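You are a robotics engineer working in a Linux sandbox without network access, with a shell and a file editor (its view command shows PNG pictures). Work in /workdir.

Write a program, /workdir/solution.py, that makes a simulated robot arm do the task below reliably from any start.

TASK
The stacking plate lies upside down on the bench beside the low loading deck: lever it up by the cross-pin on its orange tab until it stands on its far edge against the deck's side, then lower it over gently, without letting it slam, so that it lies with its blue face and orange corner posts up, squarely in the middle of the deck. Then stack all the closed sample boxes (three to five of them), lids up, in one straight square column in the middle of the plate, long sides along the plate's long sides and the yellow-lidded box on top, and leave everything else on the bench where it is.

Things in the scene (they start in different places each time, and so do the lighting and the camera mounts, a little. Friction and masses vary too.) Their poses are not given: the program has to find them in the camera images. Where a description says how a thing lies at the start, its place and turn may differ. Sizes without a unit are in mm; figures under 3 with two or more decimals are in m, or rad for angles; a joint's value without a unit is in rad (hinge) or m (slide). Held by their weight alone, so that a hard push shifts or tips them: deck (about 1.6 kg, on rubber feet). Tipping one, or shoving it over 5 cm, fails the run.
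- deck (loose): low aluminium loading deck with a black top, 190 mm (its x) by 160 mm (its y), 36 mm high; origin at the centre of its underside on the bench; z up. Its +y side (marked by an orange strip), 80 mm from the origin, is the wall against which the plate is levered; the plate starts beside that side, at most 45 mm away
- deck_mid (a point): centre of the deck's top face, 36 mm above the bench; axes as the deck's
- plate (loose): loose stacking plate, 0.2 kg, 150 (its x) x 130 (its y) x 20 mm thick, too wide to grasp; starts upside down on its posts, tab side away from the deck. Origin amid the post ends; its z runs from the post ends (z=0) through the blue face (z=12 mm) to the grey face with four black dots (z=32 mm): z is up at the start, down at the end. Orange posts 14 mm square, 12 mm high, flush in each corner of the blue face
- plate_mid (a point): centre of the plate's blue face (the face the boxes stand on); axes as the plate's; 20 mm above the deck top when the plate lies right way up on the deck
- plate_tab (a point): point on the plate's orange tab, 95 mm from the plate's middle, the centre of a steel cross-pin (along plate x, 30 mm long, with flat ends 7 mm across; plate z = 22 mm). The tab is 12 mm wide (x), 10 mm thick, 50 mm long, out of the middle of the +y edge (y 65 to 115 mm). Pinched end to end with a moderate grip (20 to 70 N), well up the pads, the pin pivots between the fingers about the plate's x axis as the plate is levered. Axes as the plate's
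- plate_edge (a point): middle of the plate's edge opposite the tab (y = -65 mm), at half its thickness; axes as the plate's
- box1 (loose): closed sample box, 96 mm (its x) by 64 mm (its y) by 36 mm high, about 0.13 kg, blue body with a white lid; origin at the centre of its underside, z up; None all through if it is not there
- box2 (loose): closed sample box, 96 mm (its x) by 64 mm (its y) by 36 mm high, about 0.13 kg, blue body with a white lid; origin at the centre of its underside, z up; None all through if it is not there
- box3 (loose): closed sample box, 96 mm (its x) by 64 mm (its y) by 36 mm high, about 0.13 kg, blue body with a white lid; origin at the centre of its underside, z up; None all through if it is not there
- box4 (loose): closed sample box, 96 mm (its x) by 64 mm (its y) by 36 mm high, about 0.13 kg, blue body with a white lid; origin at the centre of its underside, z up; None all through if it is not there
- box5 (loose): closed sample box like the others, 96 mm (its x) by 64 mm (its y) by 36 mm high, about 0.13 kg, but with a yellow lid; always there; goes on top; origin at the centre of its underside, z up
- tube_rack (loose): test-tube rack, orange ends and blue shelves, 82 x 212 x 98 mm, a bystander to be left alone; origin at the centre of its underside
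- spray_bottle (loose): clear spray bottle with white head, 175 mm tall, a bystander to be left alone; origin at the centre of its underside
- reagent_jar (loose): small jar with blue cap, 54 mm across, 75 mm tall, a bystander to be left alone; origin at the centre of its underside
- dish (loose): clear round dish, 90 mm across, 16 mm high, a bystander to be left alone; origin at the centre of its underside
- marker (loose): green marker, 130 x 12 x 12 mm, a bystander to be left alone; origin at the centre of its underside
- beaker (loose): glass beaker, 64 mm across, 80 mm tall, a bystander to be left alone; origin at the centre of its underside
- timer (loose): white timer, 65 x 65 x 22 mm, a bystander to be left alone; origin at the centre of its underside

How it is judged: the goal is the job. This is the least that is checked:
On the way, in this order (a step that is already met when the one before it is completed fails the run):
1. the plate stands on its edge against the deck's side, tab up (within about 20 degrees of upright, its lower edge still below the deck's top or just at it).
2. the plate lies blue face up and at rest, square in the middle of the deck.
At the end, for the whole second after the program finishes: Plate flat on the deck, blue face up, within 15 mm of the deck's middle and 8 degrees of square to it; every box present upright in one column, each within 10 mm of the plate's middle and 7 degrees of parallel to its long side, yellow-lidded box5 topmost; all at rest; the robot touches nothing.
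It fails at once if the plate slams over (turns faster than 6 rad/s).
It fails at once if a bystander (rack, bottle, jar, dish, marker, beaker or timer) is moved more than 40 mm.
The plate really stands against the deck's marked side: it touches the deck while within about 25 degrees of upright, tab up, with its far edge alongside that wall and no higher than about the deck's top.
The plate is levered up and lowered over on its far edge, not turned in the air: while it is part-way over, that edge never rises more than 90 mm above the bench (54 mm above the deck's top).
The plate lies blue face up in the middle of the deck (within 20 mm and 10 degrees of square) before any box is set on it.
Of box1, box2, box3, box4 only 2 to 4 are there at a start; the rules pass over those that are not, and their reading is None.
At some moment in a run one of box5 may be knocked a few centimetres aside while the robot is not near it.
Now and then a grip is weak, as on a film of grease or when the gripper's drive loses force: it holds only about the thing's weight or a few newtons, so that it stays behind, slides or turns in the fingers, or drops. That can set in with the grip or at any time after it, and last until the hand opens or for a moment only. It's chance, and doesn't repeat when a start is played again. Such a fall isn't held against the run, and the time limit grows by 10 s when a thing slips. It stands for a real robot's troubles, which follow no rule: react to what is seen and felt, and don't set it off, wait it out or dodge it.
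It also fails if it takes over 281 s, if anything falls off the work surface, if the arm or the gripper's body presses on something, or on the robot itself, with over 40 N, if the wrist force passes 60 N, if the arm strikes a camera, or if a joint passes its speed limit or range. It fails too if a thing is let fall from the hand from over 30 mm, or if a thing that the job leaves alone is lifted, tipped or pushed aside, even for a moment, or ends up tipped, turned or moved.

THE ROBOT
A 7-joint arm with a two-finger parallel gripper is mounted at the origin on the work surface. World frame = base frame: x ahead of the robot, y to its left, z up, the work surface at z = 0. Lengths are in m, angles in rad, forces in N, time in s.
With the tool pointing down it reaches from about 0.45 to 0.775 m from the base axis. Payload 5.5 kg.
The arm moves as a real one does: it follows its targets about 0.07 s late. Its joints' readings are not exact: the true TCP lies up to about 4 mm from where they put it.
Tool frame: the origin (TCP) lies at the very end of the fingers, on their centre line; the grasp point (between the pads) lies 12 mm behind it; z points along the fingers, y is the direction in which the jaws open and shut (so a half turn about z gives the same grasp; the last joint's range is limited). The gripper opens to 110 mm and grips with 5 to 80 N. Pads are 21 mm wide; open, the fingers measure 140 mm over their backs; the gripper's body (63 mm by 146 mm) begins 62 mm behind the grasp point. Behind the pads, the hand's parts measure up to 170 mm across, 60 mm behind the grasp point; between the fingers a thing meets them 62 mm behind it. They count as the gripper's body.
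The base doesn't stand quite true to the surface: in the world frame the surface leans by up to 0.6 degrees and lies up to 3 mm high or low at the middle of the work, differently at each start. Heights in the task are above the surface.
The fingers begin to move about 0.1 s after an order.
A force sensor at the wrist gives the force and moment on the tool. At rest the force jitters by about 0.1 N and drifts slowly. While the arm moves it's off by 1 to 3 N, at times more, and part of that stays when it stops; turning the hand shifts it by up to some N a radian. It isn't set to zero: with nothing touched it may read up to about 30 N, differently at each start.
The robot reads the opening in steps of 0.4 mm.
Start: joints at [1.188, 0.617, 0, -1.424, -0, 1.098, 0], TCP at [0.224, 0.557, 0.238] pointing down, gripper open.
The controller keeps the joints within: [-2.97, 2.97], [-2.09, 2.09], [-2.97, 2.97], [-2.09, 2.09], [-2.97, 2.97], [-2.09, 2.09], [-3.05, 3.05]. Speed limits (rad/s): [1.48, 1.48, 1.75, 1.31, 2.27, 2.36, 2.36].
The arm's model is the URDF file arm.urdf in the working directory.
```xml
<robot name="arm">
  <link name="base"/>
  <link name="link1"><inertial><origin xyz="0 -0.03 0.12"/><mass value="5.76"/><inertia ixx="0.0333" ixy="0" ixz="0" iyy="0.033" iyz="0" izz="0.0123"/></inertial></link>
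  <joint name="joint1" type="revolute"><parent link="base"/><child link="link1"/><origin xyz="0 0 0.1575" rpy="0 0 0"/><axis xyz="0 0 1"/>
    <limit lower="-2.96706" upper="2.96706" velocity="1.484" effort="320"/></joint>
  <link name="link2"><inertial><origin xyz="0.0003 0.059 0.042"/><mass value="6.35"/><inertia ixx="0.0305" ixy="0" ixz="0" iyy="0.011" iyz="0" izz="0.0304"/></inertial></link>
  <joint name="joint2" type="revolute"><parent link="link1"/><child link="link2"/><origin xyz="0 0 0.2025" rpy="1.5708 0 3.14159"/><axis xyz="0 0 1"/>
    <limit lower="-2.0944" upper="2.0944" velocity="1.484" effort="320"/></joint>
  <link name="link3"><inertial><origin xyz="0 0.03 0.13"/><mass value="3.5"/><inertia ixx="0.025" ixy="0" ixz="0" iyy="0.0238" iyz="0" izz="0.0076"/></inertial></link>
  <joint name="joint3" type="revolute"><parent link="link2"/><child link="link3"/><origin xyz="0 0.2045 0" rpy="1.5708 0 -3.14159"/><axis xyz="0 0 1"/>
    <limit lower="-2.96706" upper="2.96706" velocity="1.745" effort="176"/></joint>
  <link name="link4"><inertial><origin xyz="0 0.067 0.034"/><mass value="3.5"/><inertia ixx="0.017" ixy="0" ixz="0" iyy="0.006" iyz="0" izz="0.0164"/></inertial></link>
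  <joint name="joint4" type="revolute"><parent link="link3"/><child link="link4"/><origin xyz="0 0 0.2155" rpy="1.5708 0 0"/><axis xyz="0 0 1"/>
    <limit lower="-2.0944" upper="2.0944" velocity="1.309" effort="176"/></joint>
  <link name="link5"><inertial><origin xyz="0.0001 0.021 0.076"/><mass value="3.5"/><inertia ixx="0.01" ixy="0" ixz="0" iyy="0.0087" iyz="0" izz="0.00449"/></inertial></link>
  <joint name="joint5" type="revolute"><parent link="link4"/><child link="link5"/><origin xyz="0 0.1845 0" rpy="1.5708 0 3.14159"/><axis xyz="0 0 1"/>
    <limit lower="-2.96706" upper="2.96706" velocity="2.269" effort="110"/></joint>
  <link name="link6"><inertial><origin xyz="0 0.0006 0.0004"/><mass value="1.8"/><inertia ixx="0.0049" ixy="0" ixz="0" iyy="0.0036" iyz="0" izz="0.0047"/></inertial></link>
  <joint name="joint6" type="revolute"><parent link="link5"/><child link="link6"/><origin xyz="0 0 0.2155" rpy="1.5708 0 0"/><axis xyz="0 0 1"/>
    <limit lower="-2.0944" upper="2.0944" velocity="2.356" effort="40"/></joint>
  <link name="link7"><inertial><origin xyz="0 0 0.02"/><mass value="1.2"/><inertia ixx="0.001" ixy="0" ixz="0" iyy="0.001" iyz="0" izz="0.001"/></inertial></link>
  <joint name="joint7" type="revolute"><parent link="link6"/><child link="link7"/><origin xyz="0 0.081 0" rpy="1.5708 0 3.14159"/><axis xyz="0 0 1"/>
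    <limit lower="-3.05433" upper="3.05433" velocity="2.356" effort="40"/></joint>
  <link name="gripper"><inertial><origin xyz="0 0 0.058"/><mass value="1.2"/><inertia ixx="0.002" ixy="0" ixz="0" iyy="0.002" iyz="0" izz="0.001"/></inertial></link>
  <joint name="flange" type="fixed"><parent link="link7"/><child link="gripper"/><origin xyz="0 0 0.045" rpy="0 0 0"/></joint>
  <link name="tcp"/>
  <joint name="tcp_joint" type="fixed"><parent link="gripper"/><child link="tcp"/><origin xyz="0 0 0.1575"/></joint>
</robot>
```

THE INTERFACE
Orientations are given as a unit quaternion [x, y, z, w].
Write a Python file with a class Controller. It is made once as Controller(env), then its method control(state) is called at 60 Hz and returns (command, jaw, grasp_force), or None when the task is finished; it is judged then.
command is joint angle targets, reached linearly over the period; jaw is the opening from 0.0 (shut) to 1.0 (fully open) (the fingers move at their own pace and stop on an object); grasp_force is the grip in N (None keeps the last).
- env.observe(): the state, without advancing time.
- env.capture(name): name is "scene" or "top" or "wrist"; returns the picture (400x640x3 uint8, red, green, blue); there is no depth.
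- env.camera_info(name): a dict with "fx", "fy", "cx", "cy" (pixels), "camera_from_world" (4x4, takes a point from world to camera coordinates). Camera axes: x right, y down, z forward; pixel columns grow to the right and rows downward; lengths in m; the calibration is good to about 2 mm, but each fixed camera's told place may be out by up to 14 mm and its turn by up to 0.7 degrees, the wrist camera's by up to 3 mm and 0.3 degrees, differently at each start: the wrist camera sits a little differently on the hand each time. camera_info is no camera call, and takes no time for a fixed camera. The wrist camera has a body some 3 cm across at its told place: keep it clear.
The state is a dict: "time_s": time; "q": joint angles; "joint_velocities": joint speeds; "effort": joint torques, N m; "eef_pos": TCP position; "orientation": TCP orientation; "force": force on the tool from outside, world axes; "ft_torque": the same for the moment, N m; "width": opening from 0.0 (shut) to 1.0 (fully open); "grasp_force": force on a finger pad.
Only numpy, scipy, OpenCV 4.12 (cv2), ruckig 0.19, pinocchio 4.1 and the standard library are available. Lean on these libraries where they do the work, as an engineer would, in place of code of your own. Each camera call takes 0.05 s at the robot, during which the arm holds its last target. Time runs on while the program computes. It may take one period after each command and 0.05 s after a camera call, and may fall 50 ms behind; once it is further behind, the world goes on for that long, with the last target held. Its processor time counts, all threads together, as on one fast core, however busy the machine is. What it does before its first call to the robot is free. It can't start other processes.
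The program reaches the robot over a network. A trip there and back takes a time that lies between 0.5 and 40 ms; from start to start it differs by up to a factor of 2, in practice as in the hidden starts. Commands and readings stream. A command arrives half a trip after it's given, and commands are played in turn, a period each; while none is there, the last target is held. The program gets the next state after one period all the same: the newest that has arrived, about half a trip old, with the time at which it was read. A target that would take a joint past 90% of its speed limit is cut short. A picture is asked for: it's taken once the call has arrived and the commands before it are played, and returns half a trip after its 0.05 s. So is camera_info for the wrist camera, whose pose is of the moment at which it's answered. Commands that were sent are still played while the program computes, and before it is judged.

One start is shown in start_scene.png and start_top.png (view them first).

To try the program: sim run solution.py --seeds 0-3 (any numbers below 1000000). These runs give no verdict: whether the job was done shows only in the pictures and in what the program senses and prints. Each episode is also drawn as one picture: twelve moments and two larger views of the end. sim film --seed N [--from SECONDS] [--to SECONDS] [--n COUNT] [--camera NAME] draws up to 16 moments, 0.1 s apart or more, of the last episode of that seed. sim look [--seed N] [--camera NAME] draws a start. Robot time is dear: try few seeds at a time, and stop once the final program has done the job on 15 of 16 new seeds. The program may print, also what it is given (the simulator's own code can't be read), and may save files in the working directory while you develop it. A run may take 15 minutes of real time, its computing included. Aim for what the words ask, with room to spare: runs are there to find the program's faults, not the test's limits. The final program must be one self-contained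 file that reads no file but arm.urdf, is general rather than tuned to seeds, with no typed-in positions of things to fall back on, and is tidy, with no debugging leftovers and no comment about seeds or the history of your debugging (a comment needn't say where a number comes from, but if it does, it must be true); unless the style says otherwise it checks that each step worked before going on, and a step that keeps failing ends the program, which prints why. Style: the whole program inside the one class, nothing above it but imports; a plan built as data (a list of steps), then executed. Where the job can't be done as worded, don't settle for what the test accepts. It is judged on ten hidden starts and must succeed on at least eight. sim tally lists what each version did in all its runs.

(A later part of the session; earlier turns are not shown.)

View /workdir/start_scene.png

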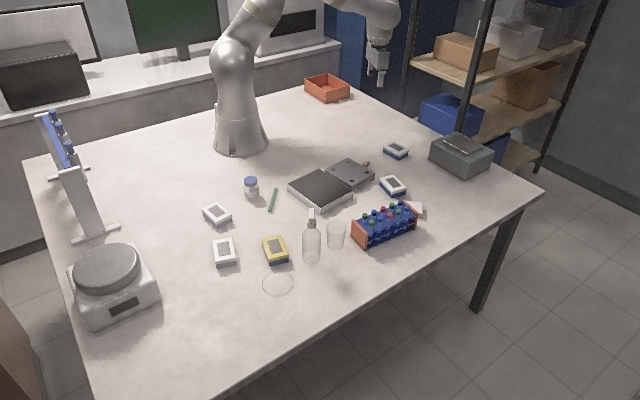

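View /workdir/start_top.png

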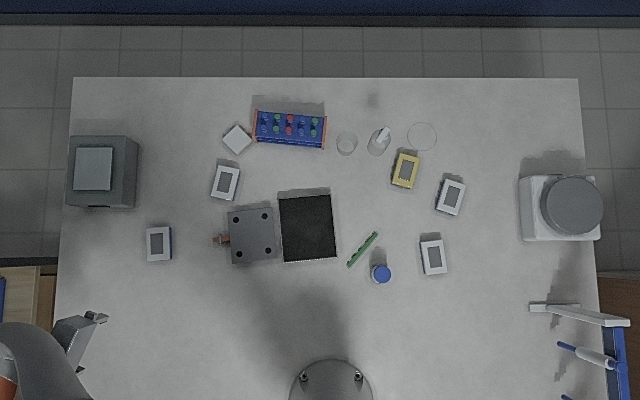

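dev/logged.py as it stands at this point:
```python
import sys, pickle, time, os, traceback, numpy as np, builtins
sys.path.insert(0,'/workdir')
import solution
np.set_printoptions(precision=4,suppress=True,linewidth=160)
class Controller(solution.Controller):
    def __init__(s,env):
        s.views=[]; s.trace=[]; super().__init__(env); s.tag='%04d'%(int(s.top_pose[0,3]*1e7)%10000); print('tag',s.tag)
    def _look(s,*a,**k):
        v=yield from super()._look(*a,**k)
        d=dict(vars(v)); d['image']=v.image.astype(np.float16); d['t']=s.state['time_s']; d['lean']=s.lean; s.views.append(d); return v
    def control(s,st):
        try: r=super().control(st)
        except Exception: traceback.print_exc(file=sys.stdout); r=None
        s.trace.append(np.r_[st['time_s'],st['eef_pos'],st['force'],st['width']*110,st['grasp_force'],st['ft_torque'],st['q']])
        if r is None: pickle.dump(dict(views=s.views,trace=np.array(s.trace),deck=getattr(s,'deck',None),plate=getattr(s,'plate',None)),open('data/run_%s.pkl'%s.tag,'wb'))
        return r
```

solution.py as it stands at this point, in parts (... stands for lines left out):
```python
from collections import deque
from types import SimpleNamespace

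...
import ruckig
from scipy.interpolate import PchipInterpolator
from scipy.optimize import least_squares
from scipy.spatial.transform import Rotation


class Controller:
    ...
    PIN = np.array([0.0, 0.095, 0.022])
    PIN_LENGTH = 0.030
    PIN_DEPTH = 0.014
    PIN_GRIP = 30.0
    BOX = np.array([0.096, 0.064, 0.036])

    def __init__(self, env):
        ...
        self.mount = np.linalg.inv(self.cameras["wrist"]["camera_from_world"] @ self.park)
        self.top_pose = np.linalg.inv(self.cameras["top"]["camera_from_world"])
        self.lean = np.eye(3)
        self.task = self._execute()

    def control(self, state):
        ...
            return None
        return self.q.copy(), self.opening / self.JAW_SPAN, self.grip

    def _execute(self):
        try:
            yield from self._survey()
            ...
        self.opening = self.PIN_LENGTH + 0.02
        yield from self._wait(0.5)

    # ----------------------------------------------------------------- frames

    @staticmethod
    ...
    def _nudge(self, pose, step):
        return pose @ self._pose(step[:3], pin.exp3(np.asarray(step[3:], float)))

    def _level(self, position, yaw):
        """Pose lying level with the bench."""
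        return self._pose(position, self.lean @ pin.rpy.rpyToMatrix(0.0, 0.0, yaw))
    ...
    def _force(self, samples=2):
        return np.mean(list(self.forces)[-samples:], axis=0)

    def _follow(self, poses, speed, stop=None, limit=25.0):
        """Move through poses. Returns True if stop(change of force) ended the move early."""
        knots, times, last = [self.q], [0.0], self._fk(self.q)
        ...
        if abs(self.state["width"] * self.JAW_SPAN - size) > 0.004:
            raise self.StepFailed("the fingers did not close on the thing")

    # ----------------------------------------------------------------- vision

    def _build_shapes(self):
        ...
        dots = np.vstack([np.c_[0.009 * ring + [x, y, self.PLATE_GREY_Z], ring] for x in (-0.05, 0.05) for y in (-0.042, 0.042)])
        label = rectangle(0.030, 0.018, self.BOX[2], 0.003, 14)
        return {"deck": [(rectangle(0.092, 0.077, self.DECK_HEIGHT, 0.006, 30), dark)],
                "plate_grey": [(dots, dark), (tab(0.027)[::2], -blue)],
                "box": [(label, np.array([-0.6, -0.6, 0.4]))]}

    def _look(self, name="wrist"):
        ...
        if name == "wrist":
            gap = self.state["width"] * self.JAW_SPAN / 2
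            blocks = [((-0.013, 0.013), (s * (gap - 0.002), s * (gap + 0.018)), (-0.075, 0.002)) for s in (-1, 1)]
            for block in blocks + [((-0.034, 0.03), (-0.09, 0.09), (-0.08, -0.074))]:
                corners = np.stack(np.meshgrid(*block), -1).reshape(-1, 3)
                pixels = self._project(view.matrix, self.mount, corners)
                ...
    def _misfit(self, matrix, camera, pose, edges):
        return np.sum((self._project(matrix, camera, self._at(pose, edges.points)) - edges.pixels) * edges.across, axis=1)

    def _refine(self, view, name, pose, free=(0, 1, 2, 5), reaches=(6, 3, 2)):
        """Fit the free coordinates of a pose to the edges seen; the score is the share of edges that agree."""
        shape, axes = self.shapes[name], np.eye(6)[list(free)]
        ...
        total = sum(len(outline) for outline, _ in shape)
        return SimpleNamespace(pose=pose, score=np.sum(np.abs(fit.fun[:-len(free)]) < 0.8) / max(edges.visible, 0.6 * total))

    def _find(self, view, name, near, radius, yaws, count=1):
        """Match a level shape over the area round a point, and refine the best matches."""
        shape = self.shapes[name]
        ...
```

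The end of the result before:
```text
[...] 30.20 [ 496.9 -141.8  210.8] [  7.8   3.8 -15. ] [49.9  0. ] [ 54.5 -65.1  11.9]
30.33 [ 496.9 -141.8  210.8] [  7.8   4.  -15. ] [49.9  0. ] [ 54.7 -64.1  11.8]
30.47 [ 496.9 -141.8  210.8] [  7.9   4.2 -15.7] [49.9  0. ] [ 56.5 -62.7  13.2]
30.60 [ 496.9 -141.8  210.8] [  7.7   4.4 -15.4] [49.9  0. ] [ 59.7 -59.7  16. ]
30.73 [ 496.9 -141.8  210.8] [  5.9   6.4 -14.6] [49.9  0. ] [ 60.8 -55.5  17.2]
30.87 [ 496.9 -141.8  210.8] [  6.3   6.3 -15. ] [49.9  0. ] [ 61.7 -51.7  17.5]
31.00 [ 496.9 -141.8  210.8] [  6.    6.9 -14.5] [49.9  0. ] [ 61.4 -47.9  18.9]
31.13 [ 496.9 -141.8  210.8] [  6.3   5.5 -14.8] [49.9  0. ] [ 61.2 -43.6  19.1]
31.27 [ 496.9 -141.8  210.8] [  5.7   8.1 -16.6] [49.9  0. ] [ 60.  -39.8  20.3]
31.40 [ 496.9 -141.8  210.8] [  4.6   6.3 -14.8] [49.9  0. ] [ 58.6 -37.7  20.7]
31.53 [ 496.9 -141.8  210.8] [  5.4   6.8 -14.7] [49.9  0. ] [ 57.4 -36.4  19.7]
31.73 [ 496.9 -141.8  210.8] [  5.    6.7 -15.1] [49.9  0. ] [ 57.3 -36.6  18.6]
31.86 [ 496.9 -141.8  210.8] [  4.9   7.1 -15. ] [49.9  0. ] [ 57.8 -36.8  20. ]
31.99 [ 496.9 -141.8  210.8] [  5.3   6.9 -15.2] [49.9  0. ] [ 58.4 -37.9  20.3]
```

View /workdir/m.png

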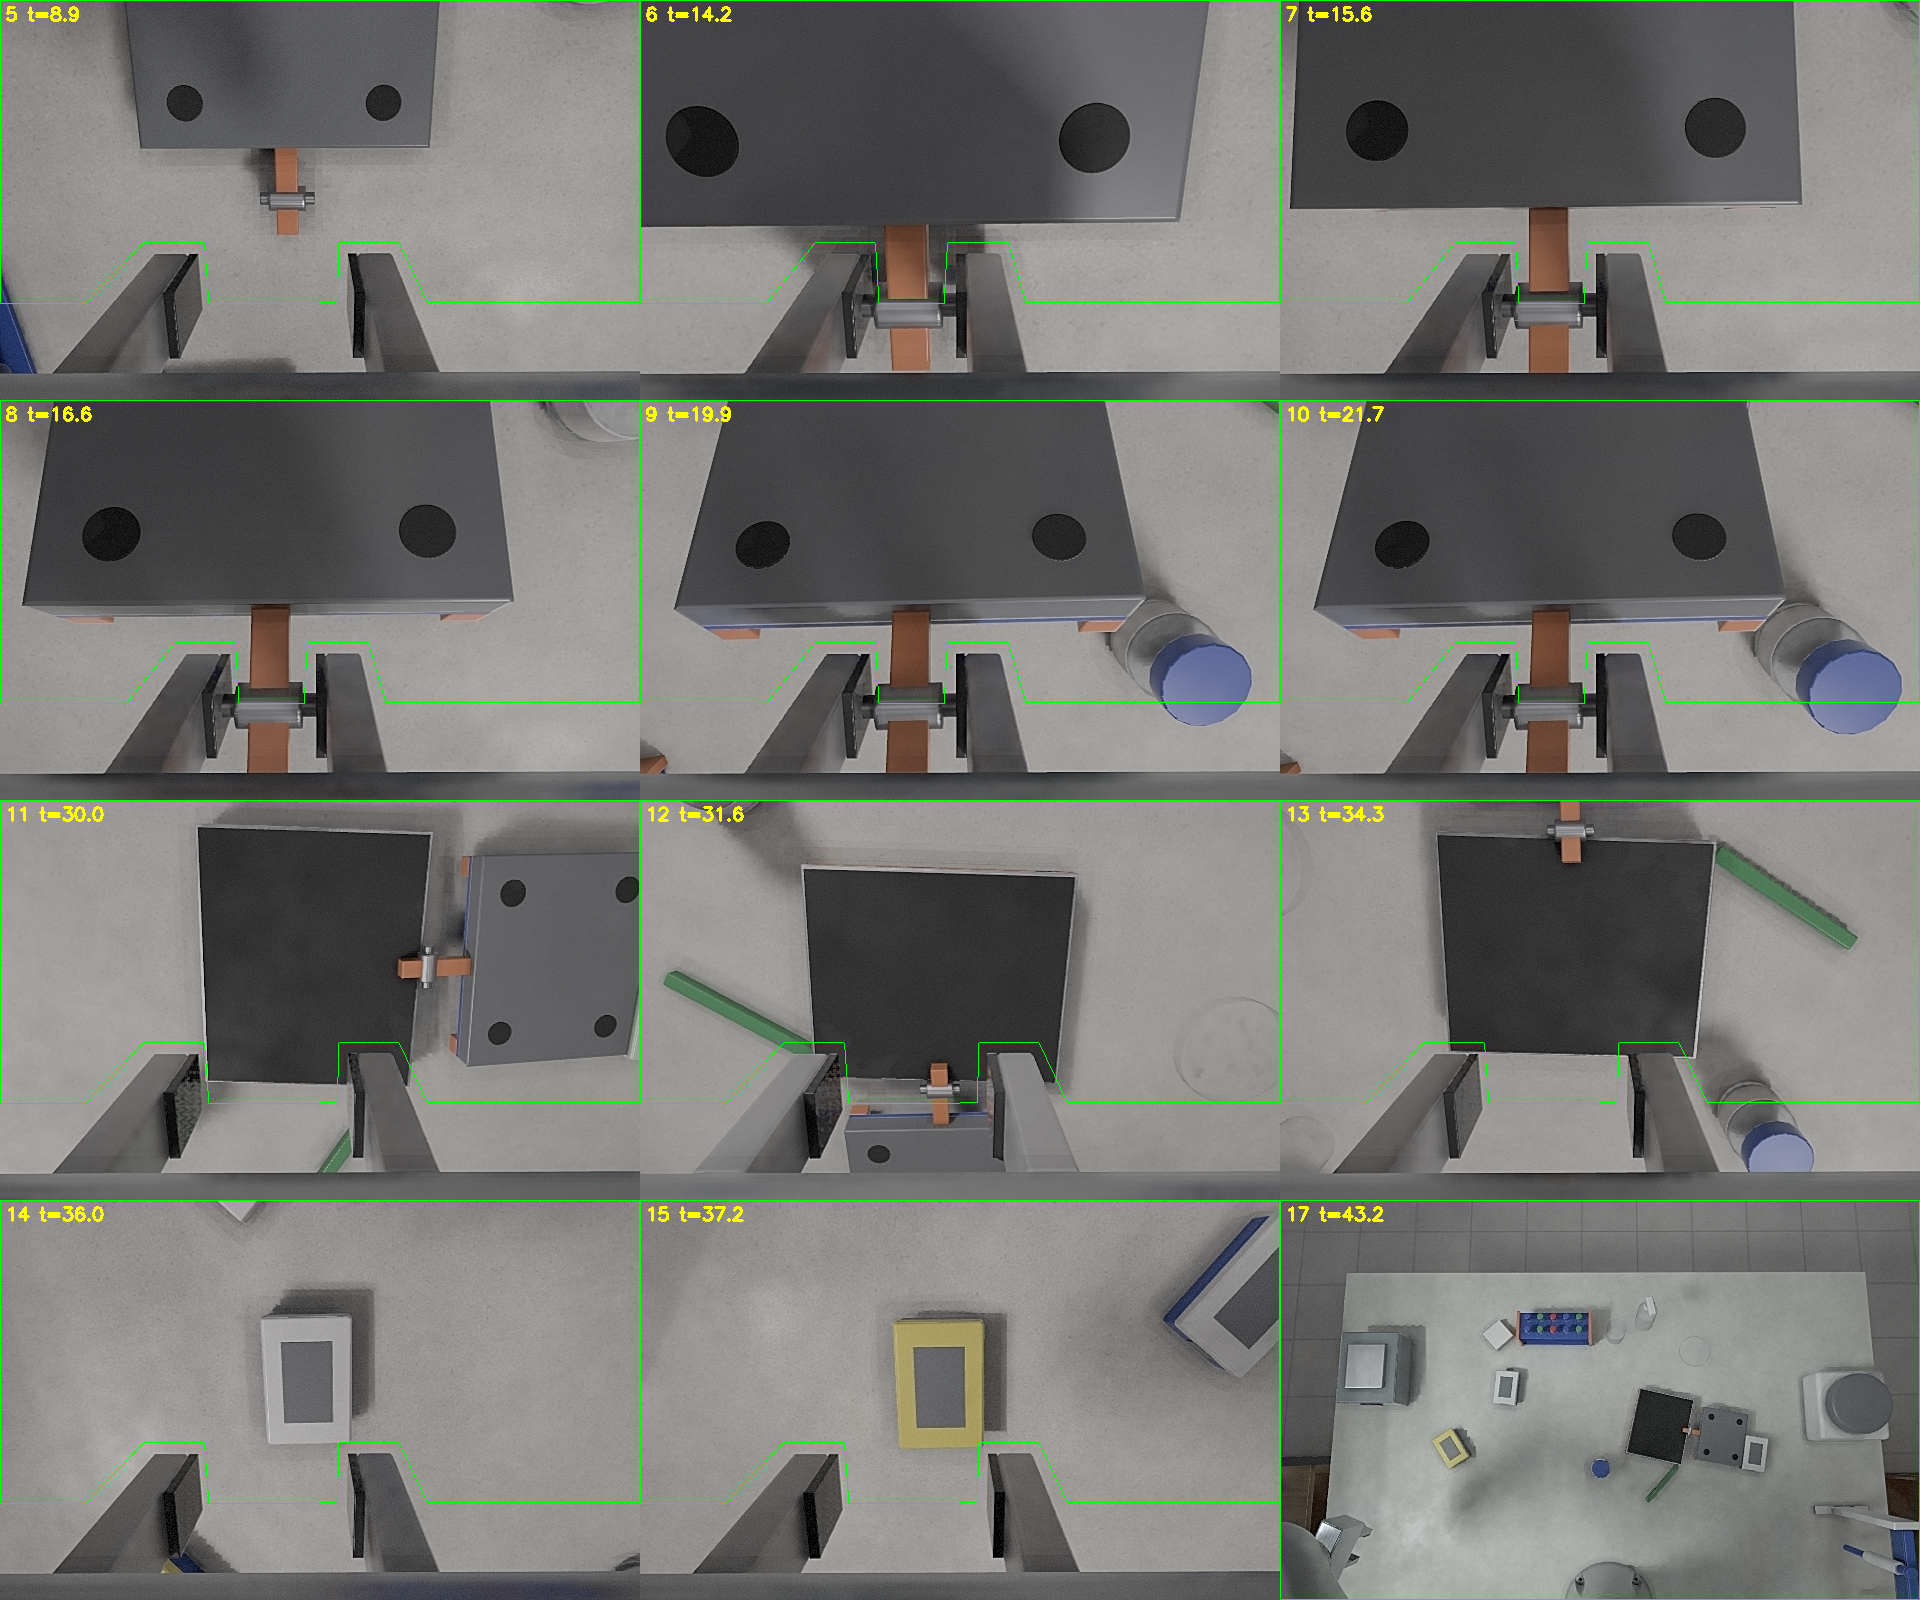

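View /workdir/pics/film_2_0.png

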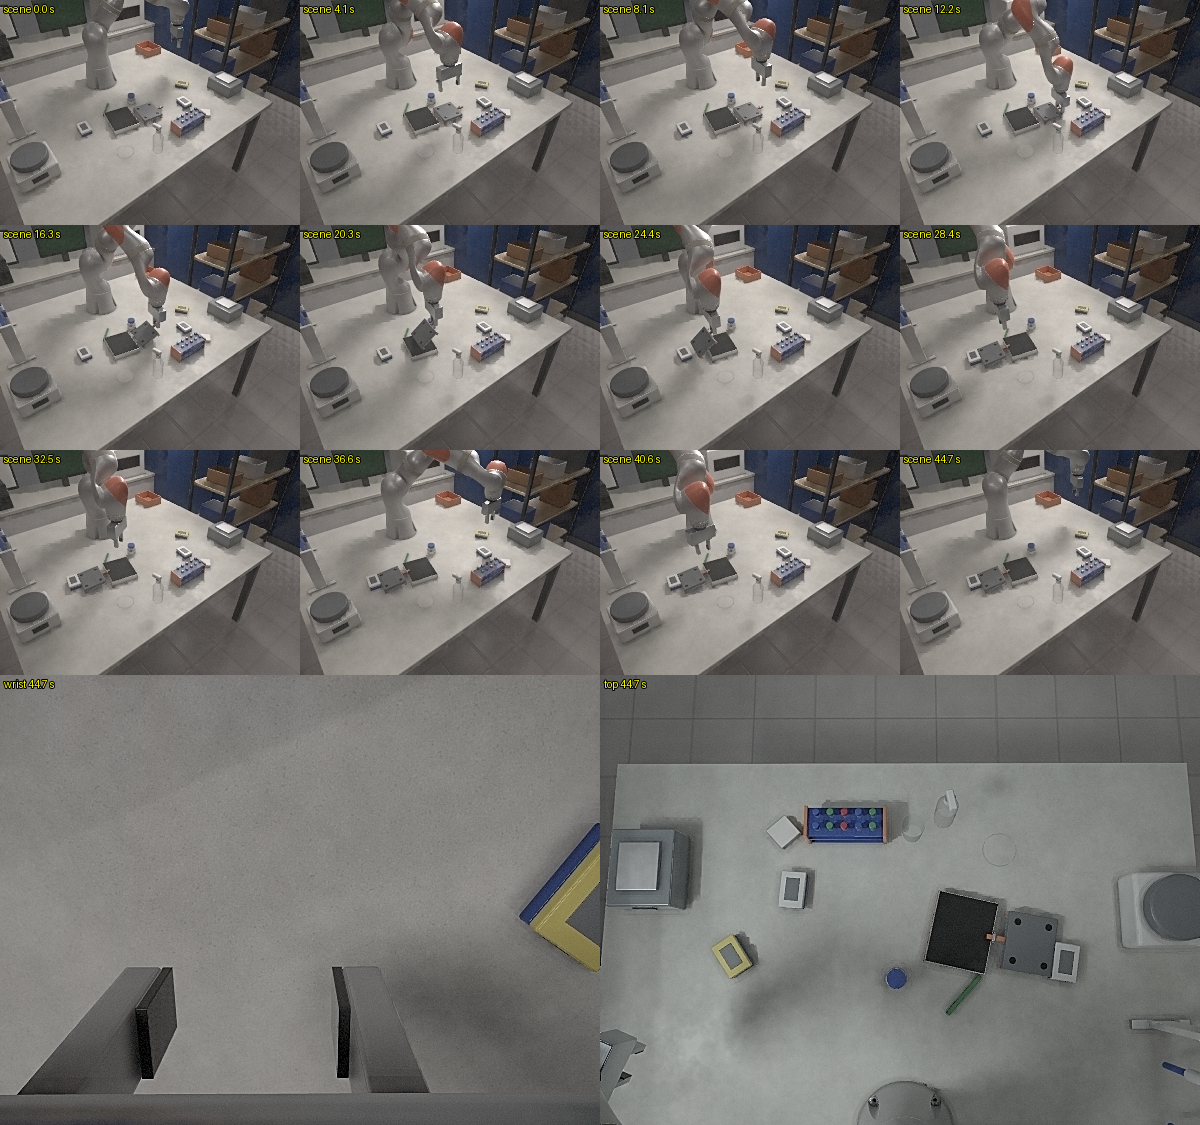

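```bash
cd /workdir; cat > dev/edit1.py <<'EOF'
s=open('solution.py').read()
a=s.index('    def _execute(self):'); b=s.index('    # ----------------------------------------------------------------- frames')
s=s[:a]+'''    # ------------------------------------------------------------------- plan

    def _plan(self):
        """The steps that remain, given what is known of the scene, as (name, action, arguments)."""
        if self.boxes is None:
            return [("survey the bench", self._survey, ())]
        steps = []
        if not self.calibrated:
            steps.append(("calibrate the wrist camera", self._calibrate, ()))
        if not self.plate_laid:
            tilt = np.degrees(self._plate_place().tilt)
            steps.append(("grip the pin", self._grip_pin, ()))
            if tilt < 45:
                steps.append(("lever the plate up", self._lever_up, ()))
            if tilt < 100:
                steps.append(("stand the plate against the deck", self._stand, ()))
            steps.append(("lower the plate over", self._lower_over, ()))
            steps.append(("check the plate", self._check_plate, ()))
        for level, box in enumerate(sorted(self.boxes, key=lambda box: box.yellow), self.stacked + 1):
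            steps.append((f"pick box {level}", self._pick, (box,)))
            steps.append((f"place box {level}", self._place, (box,)))
            steps.append((f"check box {level}", self._check_column, (level,)))
        return steps + [("check the finished job", self._finish, ())]

    def _execute(self):
        """Run the plan. After a failed step, let go, look at the scene afresh and plan again."""
        failures, steps = Counter(), []
        while not self.finished:
            steps = steps or self._plan()
            name, action, arguments = steps.pop(0)
            print(f"{self.state['time_s']:.1f} {name}")
            try:
                yield from action(*arguments)
            except self.StepFailed as reason:
                failures[name] += 1
                print(f"{self.state['time_s']:.1f} s: could not {name}: {reason}")
                if failures[name] == self.TRIES:
                    print(f"Giving up: '{name}' failed {self.TRIES} times.")
                    return
                return
        print(f"Done: {self.stacked} boxes stacked on the plate.")

    def _require(self, condition, reason):
        if not condition:
            raise self.StepFailed(reason)

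    # ------------------------------------------------------------ first looks

    def _survey(self):
        view = yield from self._look("top")
        middle = self._level([np.mean(self.REACH), 0, 0], 0)
        self.deck = self._locate(view, "deck", middle, 0.3, range(-88, 90, 4))
        self.plate = self._locate(view, "grey face", self.deck, 0.25, range(-40, 41, 4))
        boxes = self._find_boxes(view, middle, 0.65, 10)
        for b in boxes: print(b.pose[:3,3], self._yaw(b.pose), b.score, b.yellow)
        self._require(3 <= len(boxes) <= 5 and sum(box.yellow for box in boxes) == 1, "the boxes seen do not fit the task")
        self.boxes, self.box_count = boxes, len(boxes)

    def _calibrate(self):
        """Turn the wrist over the plate to find the camera's mount and the bench's lean, then measure the deck."""
        spot, yaw = self.plate[:3, 3] + [0, 0, self.TRAVEL_Z], self._yaw(self.plate)
        sightings = []
        for turn in (np.pi / 2, 0, -np.pi / 2):
            yield from self._travel(self._hand(spot, yaw + turn))
            view = yield from self._look()
            seen = self._locate(view, "grey face", self.plate, 0.04, range(-6, 7, 3))
            sightings.append((view, self._edges(view, self.shapes["grey face"], seen, 2)))

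        def unpack(x):
            return self._nudge(seen, x[:6]), self._nudge(np.eye(4), [*x[6:8], 0, *x[8:], 0]) @ self.mount

        def misfit(x):
            plate, mount = unpack(x)
            return np.concatenate([self._misfit(view.matrix, view.hand @ mount, plate, edges)
                                   for view, edges in sightings] + [x[6:] / 0.003])

        fit = least_squares(misfit, np.zeros(10), loss="soft_l1", f_scale=0.3, x_scale=0.01)
        self._require(np.median(np.abs(fit.fun)) < 0.5, "the views of the plate disagree")
        plate, self.mount = unpack(fit.x)
        shift = plate[:3, 3] - self.plate[:3, 3]
        for pose in [self.top_pose, self.deck] + [box.pose for box in self.boxes]:
            pose[:3, 3] += shift
        self.plate = plate
        self.lean = plate[:3, :3] @ pin.rpy.rpyToMatrix(0.0, 0.0, -self._yaw(plate))
        self.deck = self._level(self._at(plate, self._at(np.linalg.inv(plate), self.deck[:3, 3]) * [1, 1, 0]), self._yaw(self.deck))
        yield from self._travel(self._hand(self._at(self.deck, [0, 0.02, self.TRAVEL_Z]), self._yaw(self.deck) - np.pi / 2))
        view = yield from self._look()
        self.deck = self._locate(view, "deck", self.deck, 0.03, range(-4, 5, 2), free=(0, 1, 5))
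        print(fit.x[6:], self.lean[:,2], shift, vars(self._plate_place()))
        self.calibrated = True

    # ------------------------------------------------------------------ plate

    def _plate_place(self):
        """The plate in the deck's frame: tilt (0 upside down, pi right way up), yaw, the far edge's two rims, the middle."""
        local = np.linalg.inv(self.deck) @ self.plate
        return SimpleNamespace(
            tilt=(np.arctan2(local[2, 1], local[2, 2]) + np.pi / 2) % (2 * np.pi) - np.pi / 2, yaw=self._yaw(local),
            foot=self._at(local, [0, -self.PLATE_HALF[1], 0]), rim=self._at(local, [0, -self.PLATE_HALF[1], self.PLATE_GREY_Z]),
            middle=self._at(local, [0, 0, self.PLATE_BLUE_Z]))

    def _tilted_plate(self, edge, tilt, yaw=0.0, rim=0.0):
        """Plate pose whose far edge, at plate height rim, lies at a point of the deck's frame."""
        rotation = pin.rpy.rpyToMatrix(tilt, 0.0, yaw)
        return self.deck @ self._pose(edge + rotation @ [0, self.PLATE_HALF[1], -rim], rotation)

    def _hand_on_pin(self, plate, roll):
        """Hand pose that holds the pin of a plate, rolled about the pin away from pointing down."""
        yaw = self._yaw(plate)
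        rotation = pin.exp3(roll * plate[:3, 0]) @ self._hand(np.zeros(3), yaw - np.pi / 2)[:3, :3]
        return self._pose(self._at(plate, self.PIN) - rotation @ self.pin_in_hand, rotation)

    def _grip_pin(self):
        place = self._plate_place()
        above = self._at(np.linalg.inv(self.deck), self._at(self.plate, self.PIN))
        room = above[2] - (self.DECK_HEIGHT if abs(above[1]) < self.DECK_WALL + 0.013 else 0)
        self.pin_in_hand = np.array([0, 0, -min(self.PIN_DEPTH, room - 0.002)])
        self.opening = self.PIN_LENGTH + 0.018
        yield from self._travel(self._raised(self._hand_on_pin(self.plate, 0), 0.04))
        yield from self._move(self._hand_on_pin(self.plate, 0), 0.08, limit=12)
        if not self.bench_felt and place.tilt < 0.2:
            self._require((yield from self._touch(0.016)), "the fingers did not find the bench")
            error = self._at(np.linalg.inv(self.plate), self.state["eef_pos"])[2]
            print('bench', error)
            self._require(abs(error) < 0.006, "the fingers touched something other than the bench")
            self.mount[2, 3] -= error
            self.plate, self.deck = self._raised(self.plate, error), self._raised(self.deck, error)
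            self.bench_felt = True
            yield from self._move(self._hand_on_pin(self.plate, 0), 0.05, limit=30)
        yield from self._close(self.PIN_LENGTH, self.PIN_GRIP)

    def _see_held_plate(self, expected):
        """Measure the held plate by its dots, and where the pin sits on the pads."""
        view = yield from self._look()
        guesses = []
        for swing in np.radians([0, -5, 5, -10, 10, -15, 15]):
            about_pin = self._nudge(self._nudge(expected, [*self.PIN, swing, 0, 0]), [*-self.PIN, 0, 0, 0])
            guesses += self._find(view, "grey face", about_pin, 0.02, [0], free=range(6))
            if guesses[-1].score > 0.85:
                break
        best = max(guesses, key=lambda guess: guess.score)
        self._require(best.score > 0.6, "the plate is not where the hand should have it")
        self.plate = best.pose
        self.pin_in_hand = self._at(np.linalg.inv(view.hand) @ self.plate, self.PIN)
        print(best.score, len(guesses), self.pin_in_hand, vars(self._plate_place()))
        self._require(abs(self.pin_in_hand[0]) < 0.007 and self.pin_in_hand[2] < -0.006, "the pin has slid on the pads")

    def _lever_up(self):
        """Gravity pivots the pin only while the plate is low. So the hand rolls back during the first
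        part of the lift, and then turns with the plate about the far edge."""
        place = self._plate_place()
        start = [*place.foot[:2], 0, place.yaw, 0]
        raised = [*place.foot[:2], np.radians(10), place.yaw, 0]
        square = [0, self.DECK_WALL + self.PLATE_GREY_Z + 0.001, self.LOW_TILT, 0, -self.HAND_ROLL]
        for first, second in ((start, raised), (raised, square)):
            yield from self._follow([self._hand_on_pin(self._tilted_plate([x, y, 0], tilt, yaw), roll)
                                     for x, y, tilt, yaw, roll in np.linspace(first, second, 15)[1:]], 0.05, spin=0.4)
        yield from self._see_held_plate(self._tilted_plate([*square[:2], 0], self.LOW_TILT))
        place = self._plate_place()
        self._require(place.foot[2] < 0.012, "the far edge has left the bench")
        for press, tilts in ((None, (place.tilt, np.radians(55))), (self.EDGE_PRESS, (np.radians(55), np.pi / 2))):
            path = [self._hand_on_pin(self._tilted_plate([*square[:2], 0], tilt), tilt - place.tilt - self.HAND_ROLL)
                    for tilt in np.linspace(*tilts, 15)[1:]]
            yield from self._follow(path, 0.04 if press else 0.06, press=press)
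        self.plate = self._tilted_plate([*square[:2], 0], np.pi / 2)

    def _hand_roll(self):
        down = self.plate[:3, :3].T @ self._fk(self.q)[:3, 2]
        return np.angle(np.exp(1j * (np.arctan2(down[1], -down[2]) + self._plate_place().tilt)))

    def _stand(self):
        """Set the upright plate on the bench with its grey face leaning on the deck's side."""
        roll = self._hand_roll()
        if abs(roll) > 0.2:
            yield from self._see_held_plate(self.plate)
        goal = self._tilted_plate([0, self.DECK_WALL, 0], np.radians(91), rim=self.PLATE_GREY_Z)
        yield from self._move(self._raised(self._hand_on_pin(goal, roll), 0.001), 0.02)
        self._require((yield from self._touch(0.006, 2.5)), "the plate does not stand on the bench")
        self.plate = goal
        yield from self._wait(0.4)
        if abs(roll) > 0.2:
            yield from self._see_held_plate(goal)
            place = self._plate_place()
            self._require(abs(place.tilt - np.pi / 2) < 0.2 and place.rim[1] < self.DECK_WALL + 0.006, "the plate is not against the deck")

    def _lower_over(self):
        """Tip the plate over the deck's corner while drawing its far edge up onto the deck, then lower it on that edge."""
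        place, roll = self._plate_place(), self._hand_roll()
        corner, end = np.array([0, self.DECK_WALL, self.DECK_HEIGHT]), np.array([0, self.PLATE_HALF[1], self.DECK_HEIGHT])
        flat = np.pi - 0.02
        if place.tilt < np.radians(172):
            over = max(place.tilt, np.radians(135))
            stages = [(corner - hang * np.array([0, np.cos(tilt), np.sin(tilt)]), tilt, 0.0) for tilt, hang in
                      np.linspace([place.tilt, np.linalg.norm((corner - place.rim)[1:]) - 0.001], [over, 0], 20)]
            stages += [(edge, tilt, 0.0) for edge, tilt in zip(np.linspace(corner, end, 6), np.linspace(over, max(over, np.radians(150)), 6))][1:]
        else:
            start, slide = np.r_[place.rim[:2], self.DECK_HEIGHT], np.radians(174)
            stages = [(start, tilt, place.yaw) for tilt in np.linspace(np.pi, slide, 3)[1:]]
            stages += [(edge, slide, yaw) for edge, yaw in zip(np.linspace(start, end, 8), np.linspace(place.yaw, 0, 8))]
        stages += [(end, tilt, 0.0) for tilt in np.linspace(stages[-1][1], flat, 12)[1:]]
        rolls = np.interp([tilt for _, tilt, _ in stages], [min(place.tilt, np.radians(174)), flat], [roll, self.END_ROLL])
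        yield from self._follow([self._hand_on_pin(self._tilted_plate(edge, tilt, yaw, self.PLATE_GREY_Z), roll)
                                 for (edge, tilt, yaw), roll in zip(stages, rolls)], 0.06, spin=0.4)
        self.plate = self._tilted_plate(end, np.pi, rim=self.PLATE_GREY_Z)
        self._require((yield from self._touch(0.012)), "the plate did not come down on the deck")
        yield from self._release(0.018)

    def _check_plate(self):
        yield from self._travel(self._hand(self._at(self.deck, [-0.02, 0, self.TRAVEL_Z]), self._yaw(self.deck)))
        view = yield from self._look()
        self.plate = self._locate(view, "blue face", self.plate, 0.06, range(-12, 13, 3), free=(0, 1, 5))
        place = self._plate_place()
        print(vars(place), self._refine(view, "deck", self.deck, (0,1,5)).pose[:3,3]-self.deck[:3,3], self._refine(view, "blue face", self.plate, range(6)))
        self._require(np.hypot(*place.middle[:2]) < 0.006 and abs(place.yaw) < np.radians(3), "the plate is off the middle of the deck")
        self.plate_laid = True

    # ------------------------------------------------------------------ boxes

    def _slot(self, level):
        """Pose of the column's box number level, counted from 1."""
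        return self._level(self._at(self.plate, [0, 0, self.PLATE_BLUE_Z - (level - 1) * self.BOX[2]]), self._yaw(self.plate))

    def _pick(self, box):
        self.opening = self.JAW_SPAN
        yaw = (self._yaw(box.pose) + np.pi / 2) % np.pi - np.pi / 2
        yield from self._travel(self._hand(box.pose[:3, 3] + [0, 0, self.TRAVEL_Z], yaw))
        view = yield from self._look()
        seen = [b for b in self._find_boxes(view, box.pose, 0.08, 3) if b.yellow == box.yellow]
        self._require(seen, "the box is not where it was")
        old = box.pose
        box.pose = min(seen, key=lambda b: np.linalg.norm(b.pose[:3, 3] - box.pose[:3, 3])).pose
        print(box.pose[:3,3], box.pose[:3,3]-old[:3,3], [b.score for b in seen])
        yaw = (self._yaw(box.pose) + np.pi / 2) % np.pi - np.pi / 2
        grasp = self._hand(self._at(box.pose, [0, 0, self.BOX_GRASP_Z]), yaw)
        self.opening = self.BOX[1] + 0.016
        yield from self._travel(self._raised(grasp, 0.04))
        yield from self._move(grasp, 0.1, limit=12)
        yield from self._close(self.BOX[1], self.BOX_GRIP)
        self.box_in_hand = np.linalg.inv(grasp) @ self._level(box.pose[:3, 3], yaw)
        yield from self._move(self._raised(grasp, 0.015), 0.08)
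        yield from self._see_held_box()

    def _see_held_box(self):
        view = yield from self._look()
        seen = self._find(view, "label", view.hand @ self.box_in_hand, 0.02, [0], free=range(6))[0]
        held = np.linalg.inv(view.hand) @ seen.pose
        print('held', seen.score, held[:3,3], np.degrees(pin.log3(self.box_in_hand[:3,:3].T @ held[:3,:3])))
        self._require(seen.score > 0.6, "the box has shifted in the fingers")
        self.box_in_hand = held

    def _place(self, box):
        slot = self._slot(self.stacked + 1)
        yield from self._travel(self._raised(slot @ np.linalg.inv(self.box_in_hand), 0.02), 0.3, max(self.TRAVEL_Z, slot[2, 3] + 0.04))
        yield from self._see_held_box()
        yield from self._move(self._raised(slot @ np.linalg.inv(self.box_in_hand), 0.003), 0.05, limit=15)
        touched = yield from self._touch(0.009)
        print('placed', touched, (self._fk(self.state['q']) @ self.box_in_hand)[:3,3]-slot[:3,3])
        self._require(touched, "the box did not come down on the column")
        yield from self._release(0.016)
        self.boxes = [other for other in self.boxes if other is not box]

    def _check_column(self, level):
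        slot = self._slot(level)
        yield from self._travel(self._hand(slot[:3, 3] + [0, 0, 0.09], self._yaw(slot)), clearance=0)
        view = yield from self._look()
        seen = self._locate(view, "label", slot, 0.03, range(-12, 13, 4))
        off = np.linalg.inv(slot) @ seen
        print('column', off[:3,3], np.degrees(self._yaw(off)))
        self._require(np.linalg.norm(off[:3, 3]) < 0.006 and abs(self._yaw(off)) < np.radians(3), "the box is out of line")
        self.stacked = level

    def _finish(self):
        yield from self._travel(self.park, clearance=self._slot(self.stacked + 2)[2, 3])
        yield from self._look("top")
        self.finished = True

'''+s[b:]
s=s.replace("from collections import deque","from collections import Counter, deque").replace("from scipy.spatial.transform import Rotation\n","")
s=s.replace("    PIN_GRIP = 30.0\n","""    PIN_GRIP = 22.0
    LOW_TILT, HAND_ROLL, END_ROLL = np.radians([25, 35, -10])
    EDGE_PRESS = 3.0
    BOX_GRIP, BOX_GRASP_Z = 40.0, 0.010
    REACH = (0.45, 0.775)
    TRIES = 4
""")
s=s.replace("        self.task = self._execute()","""        self.held = None
        self.boxes, self.stacked = None, 0
        self.calibrated = self.bench_felt = self.plate_laid = self.finished = False
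        self.task = self._execute()""")
s=s.replace('''    def _level(self''','''    def _raised(self, pose, height):
        return self._pose(pose[:3, 3] + height * self.lean[:, 2], pose[:3, :3])

    def _level(self''')
a=s.index('    def _follow('); b=s.index('    # ----------------------------------------------------------------- vision')
s=s[:a]+'''    def _follow(self, poses, speed, spin=1.5, limit=25.0, contact=None, press=None):
        """Move through poses, watching the wrist force and the grip.

        limit: a change of force that fails the step. contact: an upward force that ends the move, which then
        returns True. press: an upward force to keep, by giving way up or down a little."""
        knots, times, last = [self.q], [0.0], self._fk(self.q)
        for pose in poses:
            q = self._ik(pose, knots[-1])
            span = max(np.linalg.norm(pose[:3, 3] - last[:3, 3]) / speed,
                       np.linalg.norm(pin.log3(last[:3, :3].T @ pose[:3, :3])) / spin,
                       np.max(np.abs(q - knots[-1]) / (0.65 * self.model.velocityLimit)))
            if span > 1e-3:
                knots.append(q)
                times.append(times[-1] + span)
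                last = pose
        if len(knots) == 1:
            return False
        path = PchipInterpolator(times, knots)
        request, timing = ruckig.InputParameter(1), ruckig.Trajectory(1)
        request.current_position, request.target_position = [0.0], [times[-1]]
        request.max_velocity, request.max_acceleration, request.max_jerk = [1.0], [3.0], [20.0]
        ruckig.Ruckig(1).calculate(request, timing)
        rest, give = self._force(6), 0.0
        for t in np.arange(self.DT, timing.duration + self.DT, self.DT):
            self.q = path(timing.at_time(min(t, timing.duration))[0][0])
            if press:
                give = np.clip(give + 2e-4 * self.DT * (self._force()[2] - rest[2] - press), -0.0015, 0.003)
                self.q = self._ik(self._raised(self._fk(self.q), give), self.q)
            yield
            change = self._force() - rest
            lost = self.held is not None and self.state["width"] * self.JAW_SPAN < self.held - 0.005
            bumped = np.linalg.norm(change) > limit
            if lost or bumped or (contact and change[2] > contact):
                for self.q in np.linspace(self.q, self.state["q"], 4)[1:]:
                    yield
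                self._require(not lost, "it slipped out of the fingers")
                self._require(not bumped, "the hand met an unexpected force")
                return True
        return False

    def _move(self, goal, speed, **guards):
        """Straight move."""
        start = self._fk(self.q)
        turn = pin.log3(start[:3, :3].T @ goal[:3, :3])
        poses = [self._pose(start[:3, 3] + s * (goal[:3, 3] - start[:3, 3]), start[:3, :3] @ pin.exp3(s * turn))
                 for s in np.linspace(0, 1, 13)[1:]]
        return (yield from self._follow(poses, speed, **guards))

    def _touch(self, depth, force=3.0):
        """Creep down until something pushes back; returns whether it did."""
        yield from self._settle()
        yield from self._wait(0.1)
        touched = yield from self._move(self._raised(self._fk(self.q), -depth), 0.006, contact=force, limit=35)
        yield from self._settle()
        return touched

    def _travel(self, goal, speed=0.4, clearance=None):
        """Rise, swing round the base above everything, and come down to the goal."""
        if clearance is None:
            clearance = max(self.TRAVEL_Z, self._slot(self.stacked + 1)[2, 3] + 0.03 if self.stacked else 0)

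        def polar(pose):
            x, y, z = pose[:3, 3]
            bearing, yaw = np.arctan2(y, x), np.arctan2(-pose[0, 1], pose[1, 1])
            slant = pin.log3(self._hand(pose[:3, 3], yaw)[:3, :3].T @ pose[:3, :3])
            return np.array([z, np.hypot(x, y), bearing, np.angle(np.exp(1j * (yaw - bearing))), *slant])

        a, b = polar(self._fk(self.q)), polar(goal)
        height = max(clearance, a[0], b[0])
        corners = [a, np.r_[height, a[1:]], np.r_[height, b[1:]], b]
        for first, second in zip(corners, corners[1:]):
            if np.abs(second - first).max() > 1e-4:
                yield from self._follow(
                    [self._nudge(self._hand([r * np.cos(bearing), r * np.sin(bearing), z], bearing + wrist), [0, 0, 0, *slant])
                     for z, r, bearing, wrist, *slant in np.linspace(first, second, 21)[1:]], speed)

    def _close(self, size, force):
        yield from self._settle()
        self.opening, self.grip = 0.0, force
        yield from self._wait(0.6)
        self.held = self.state["width"] * self.JAW_SPAN
        self._require(abs(self.held - size) < 0.004, "the fingers did not close on it")

    def _release(self, play):
        self.opening, self.held = min(self.held + play, self.JAW_SPAN), None
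        yield from self._wait(0.45)

'''+s[b:]
s=s.replace('''                "plate_grey": [(dots, dark), (tab(0.027)[::2], -blue)],
                "box": [''','''                "grey face": [(dots, dark), (tab(0.027)[::2], -blue)],
                "blue face": [(rectangle(*self.PLATE_HALF, self.PLATE_BLUE_Z, 0.022, 20), blue), (tab(0.017), -blue)],
                "label": [''')
s=s.replace("((-0.034, 0.03), (-0.09","((-0.024, 0.03), (-0.09")
s=s.replace("free=(0, 1, 2, 5), reaches=(6, 3, 2)):","free, reaches=(6, 3, 2)):")
a=s.index('    def _find(')
s=s[:a]+'''    def _find(self, view, name, near, radius, turns, free=(0, 1, 2, 5), count=1):
        """Match a shape in the plane of a pose, within a radius and at the given turns (degrees); best matches first."""
        shape = self.shapes[name]
        height = shape[0][0][0, 2]
        distance = view.pose[2, 3] - self._at(near, [0, 0, height])[2]
        cell = max(0.001, 0.9 * distance / view.matrix[0, 0], radius / 60 if distance < 0.6 else 0)
        rim = int(max(np.linalg.norm(outline[:, :2], axis=1).max() for outline, _ in shape) / cell) + 2
        half = int(radius / cell)
        ticks = np.arange(-half - rim, half + rim + 1) * cell
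        grid = np.stack([*np.meshgrid(ticks, ticks), np.full((len(ticks),) * 2, height)], -1)
        pixels = self._project(view.matrix, view.pose, self._at(near, grid))
        flat = cv2.GaussianBlur(self._sample(view.image, pixels), (0, 0), 1.0)
        clear = cv2.erode(self._sample(view.clear, pixels), np.ones((5, 5), np.uint8))
        slopes = []
        for _, colour in shape:
            slope = np.stack(np.gradient(flat @ colour.astype(np.float32))[::-1])
            slopes.append(slope * clear / (np.hypot(*slope) + 4))
        size = 2 * half + 1
        best, best_turn = np.full((size, size), -np.inf, np.float32), np.zeros((size, size))
        for turn in np.radians(turns):
            rotation = pin.rpy.rpyToMatrix(0.0, 0.0, turn)[:2, :2]
            score = np.zeros_like(best)
            for (outline, _), slope in zip(shape, slopes):
                cells = np.rint(outline[:, :2] @ rotation.T / cell).astype(int) + rim
                for (i, j), (nx, ny) in zip(cells, (outline[:, 3:5] @ rotation.T).tolist()):
                    score -= nx * slope[0, j:j + size, i:i + size] + ny * slope[1, j:j + size, i:i + size]
            best_turn[score > best] = turn
            np.maximum(best, score, out=best)
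        found = []
        for _ in range(count):
            i, j = cv2.minMaxLoc(best)[3]
            cv2.circle(best, (i, j), int(0.025 / cell), -1e9, -1)
            pose = self._nudge(near, [(i - half) * cell, (j - half) * cell, 0, 0, 0, best_turn[j, i]])
            found.append(self._refine(view, name, pose, *(((0, 1, 5), (2, 2)) if distance > 0.6 else (free,))))
        return sorted(found, key=lambda match: -match.score)

    def _locate(self, view, name, *arguments, **options):
        match = self._find(view, name, *arguments, **options)[0]
        print(name, match.score)
        self._require(match.score > 0.6, f"the {name} is not in sight")
        return match.pose

    def _find_boxes(self, view, near, radius, count):
        """Boxes lying lid up: a grey label in a plain white or yellow lid."""
        boxes = []
        border = self.shapes["label"][0][0]
        for match in self._find(view, "label", near, radius, range(-90, 90, 6), count=count):
            def colours(outward):
                points = self._at(match.pose, border[:, :3] + outward * border[:, 3:])
                pixels = self._project(view.matrix, view.pose, points)[None]
                return self._sample(view.image, pixels)[self._sample(view.clear, pixels) > 0]

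            if match.score < 0.7:
                continue
            lid, label = colours(0.007), np.median(colours(-0.007), axis=0)
            tone = np.median(lid, axis=0)
            match.yellow = bool(tone[2] < 0.75 * tone[0])
            plain = np.mean(np.abs(lid - tone).max(axis=1) < 0.25 * tone.max()) > 0.8
            if plain and np.ptp(label) < 0.25 * label.max() and tone[2] < 1.25 * tone[0]:
                boxes.append(match)
        return boxes
'''
open('solution.py','w').write(s)
EOF
python dev/edit1.py; time sim run dev/logged.py --seeds 0
```

```text
seed 0: ran (24.94 s, 1.34 s of it while the program computed)
  peaks (forces smoothed over 0.04 s; joint_speed as a share of its limit): {'wrist_N': 10.72, 'joint_speed': 0.63}
  printed:
    tag 9871
    0.0 survey the bench
    deck 1.0
    grey face 1.0
    [0.6229 0.2949 0.    ] -0.0987782080132954 1.0 False
    [ 0.4354 -0.3536  0.    ] -0.07821136723097934 1.0 False
    [0.4495 0.4493 0.    ] 0.5829348096917013 1.0 True
    0.0 calibrate the wrist camera
    grey face 1.0
    grey face 0.9555555555555556
    grey face 1.0
    deck 0.95
    [-0.0012  0.0003  0.001  -0.0003] [ 0.0037 -0.0017  1.    ] [-0.0105 -0.005   0.0026] {'tilt': np.float64(0.0), 'yaw': np.float64(0.054773346911525564), 'foot': array([0.0149, 0.1106, 0.    ]), 'rim': array([0.0149, 0.1106, 0.032 ]), 'middle': array([0.0113, 0.1755, 0.012 ])}
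    8.6 grip the pin
    bench -0.0006500223655268411
    14.9 lever the plate up
    1.0 1 [ 0.0007 -0.0008 -0.0139] {'tilt': np.float64(0.42801609139774066), 'yaw': np.float64(0.01692733979185795), 'foot': array([0.0016, 0.1128, 0.0006]), 'rim': array([0.0018, 0.0995, 0.0297]), 'middle': array([0.0006, 0.167 , 0.0385])}
    22.8 stand the plate against the deck
    23.4 s: could not stand the plate against the deck: the plate is not where the hand should have it
seed 0 drawn, picture: /workdir/pics/film_3_0.png
1 run

real	1m19.318s
user	0m0.100s
sys	0m0.021s
```

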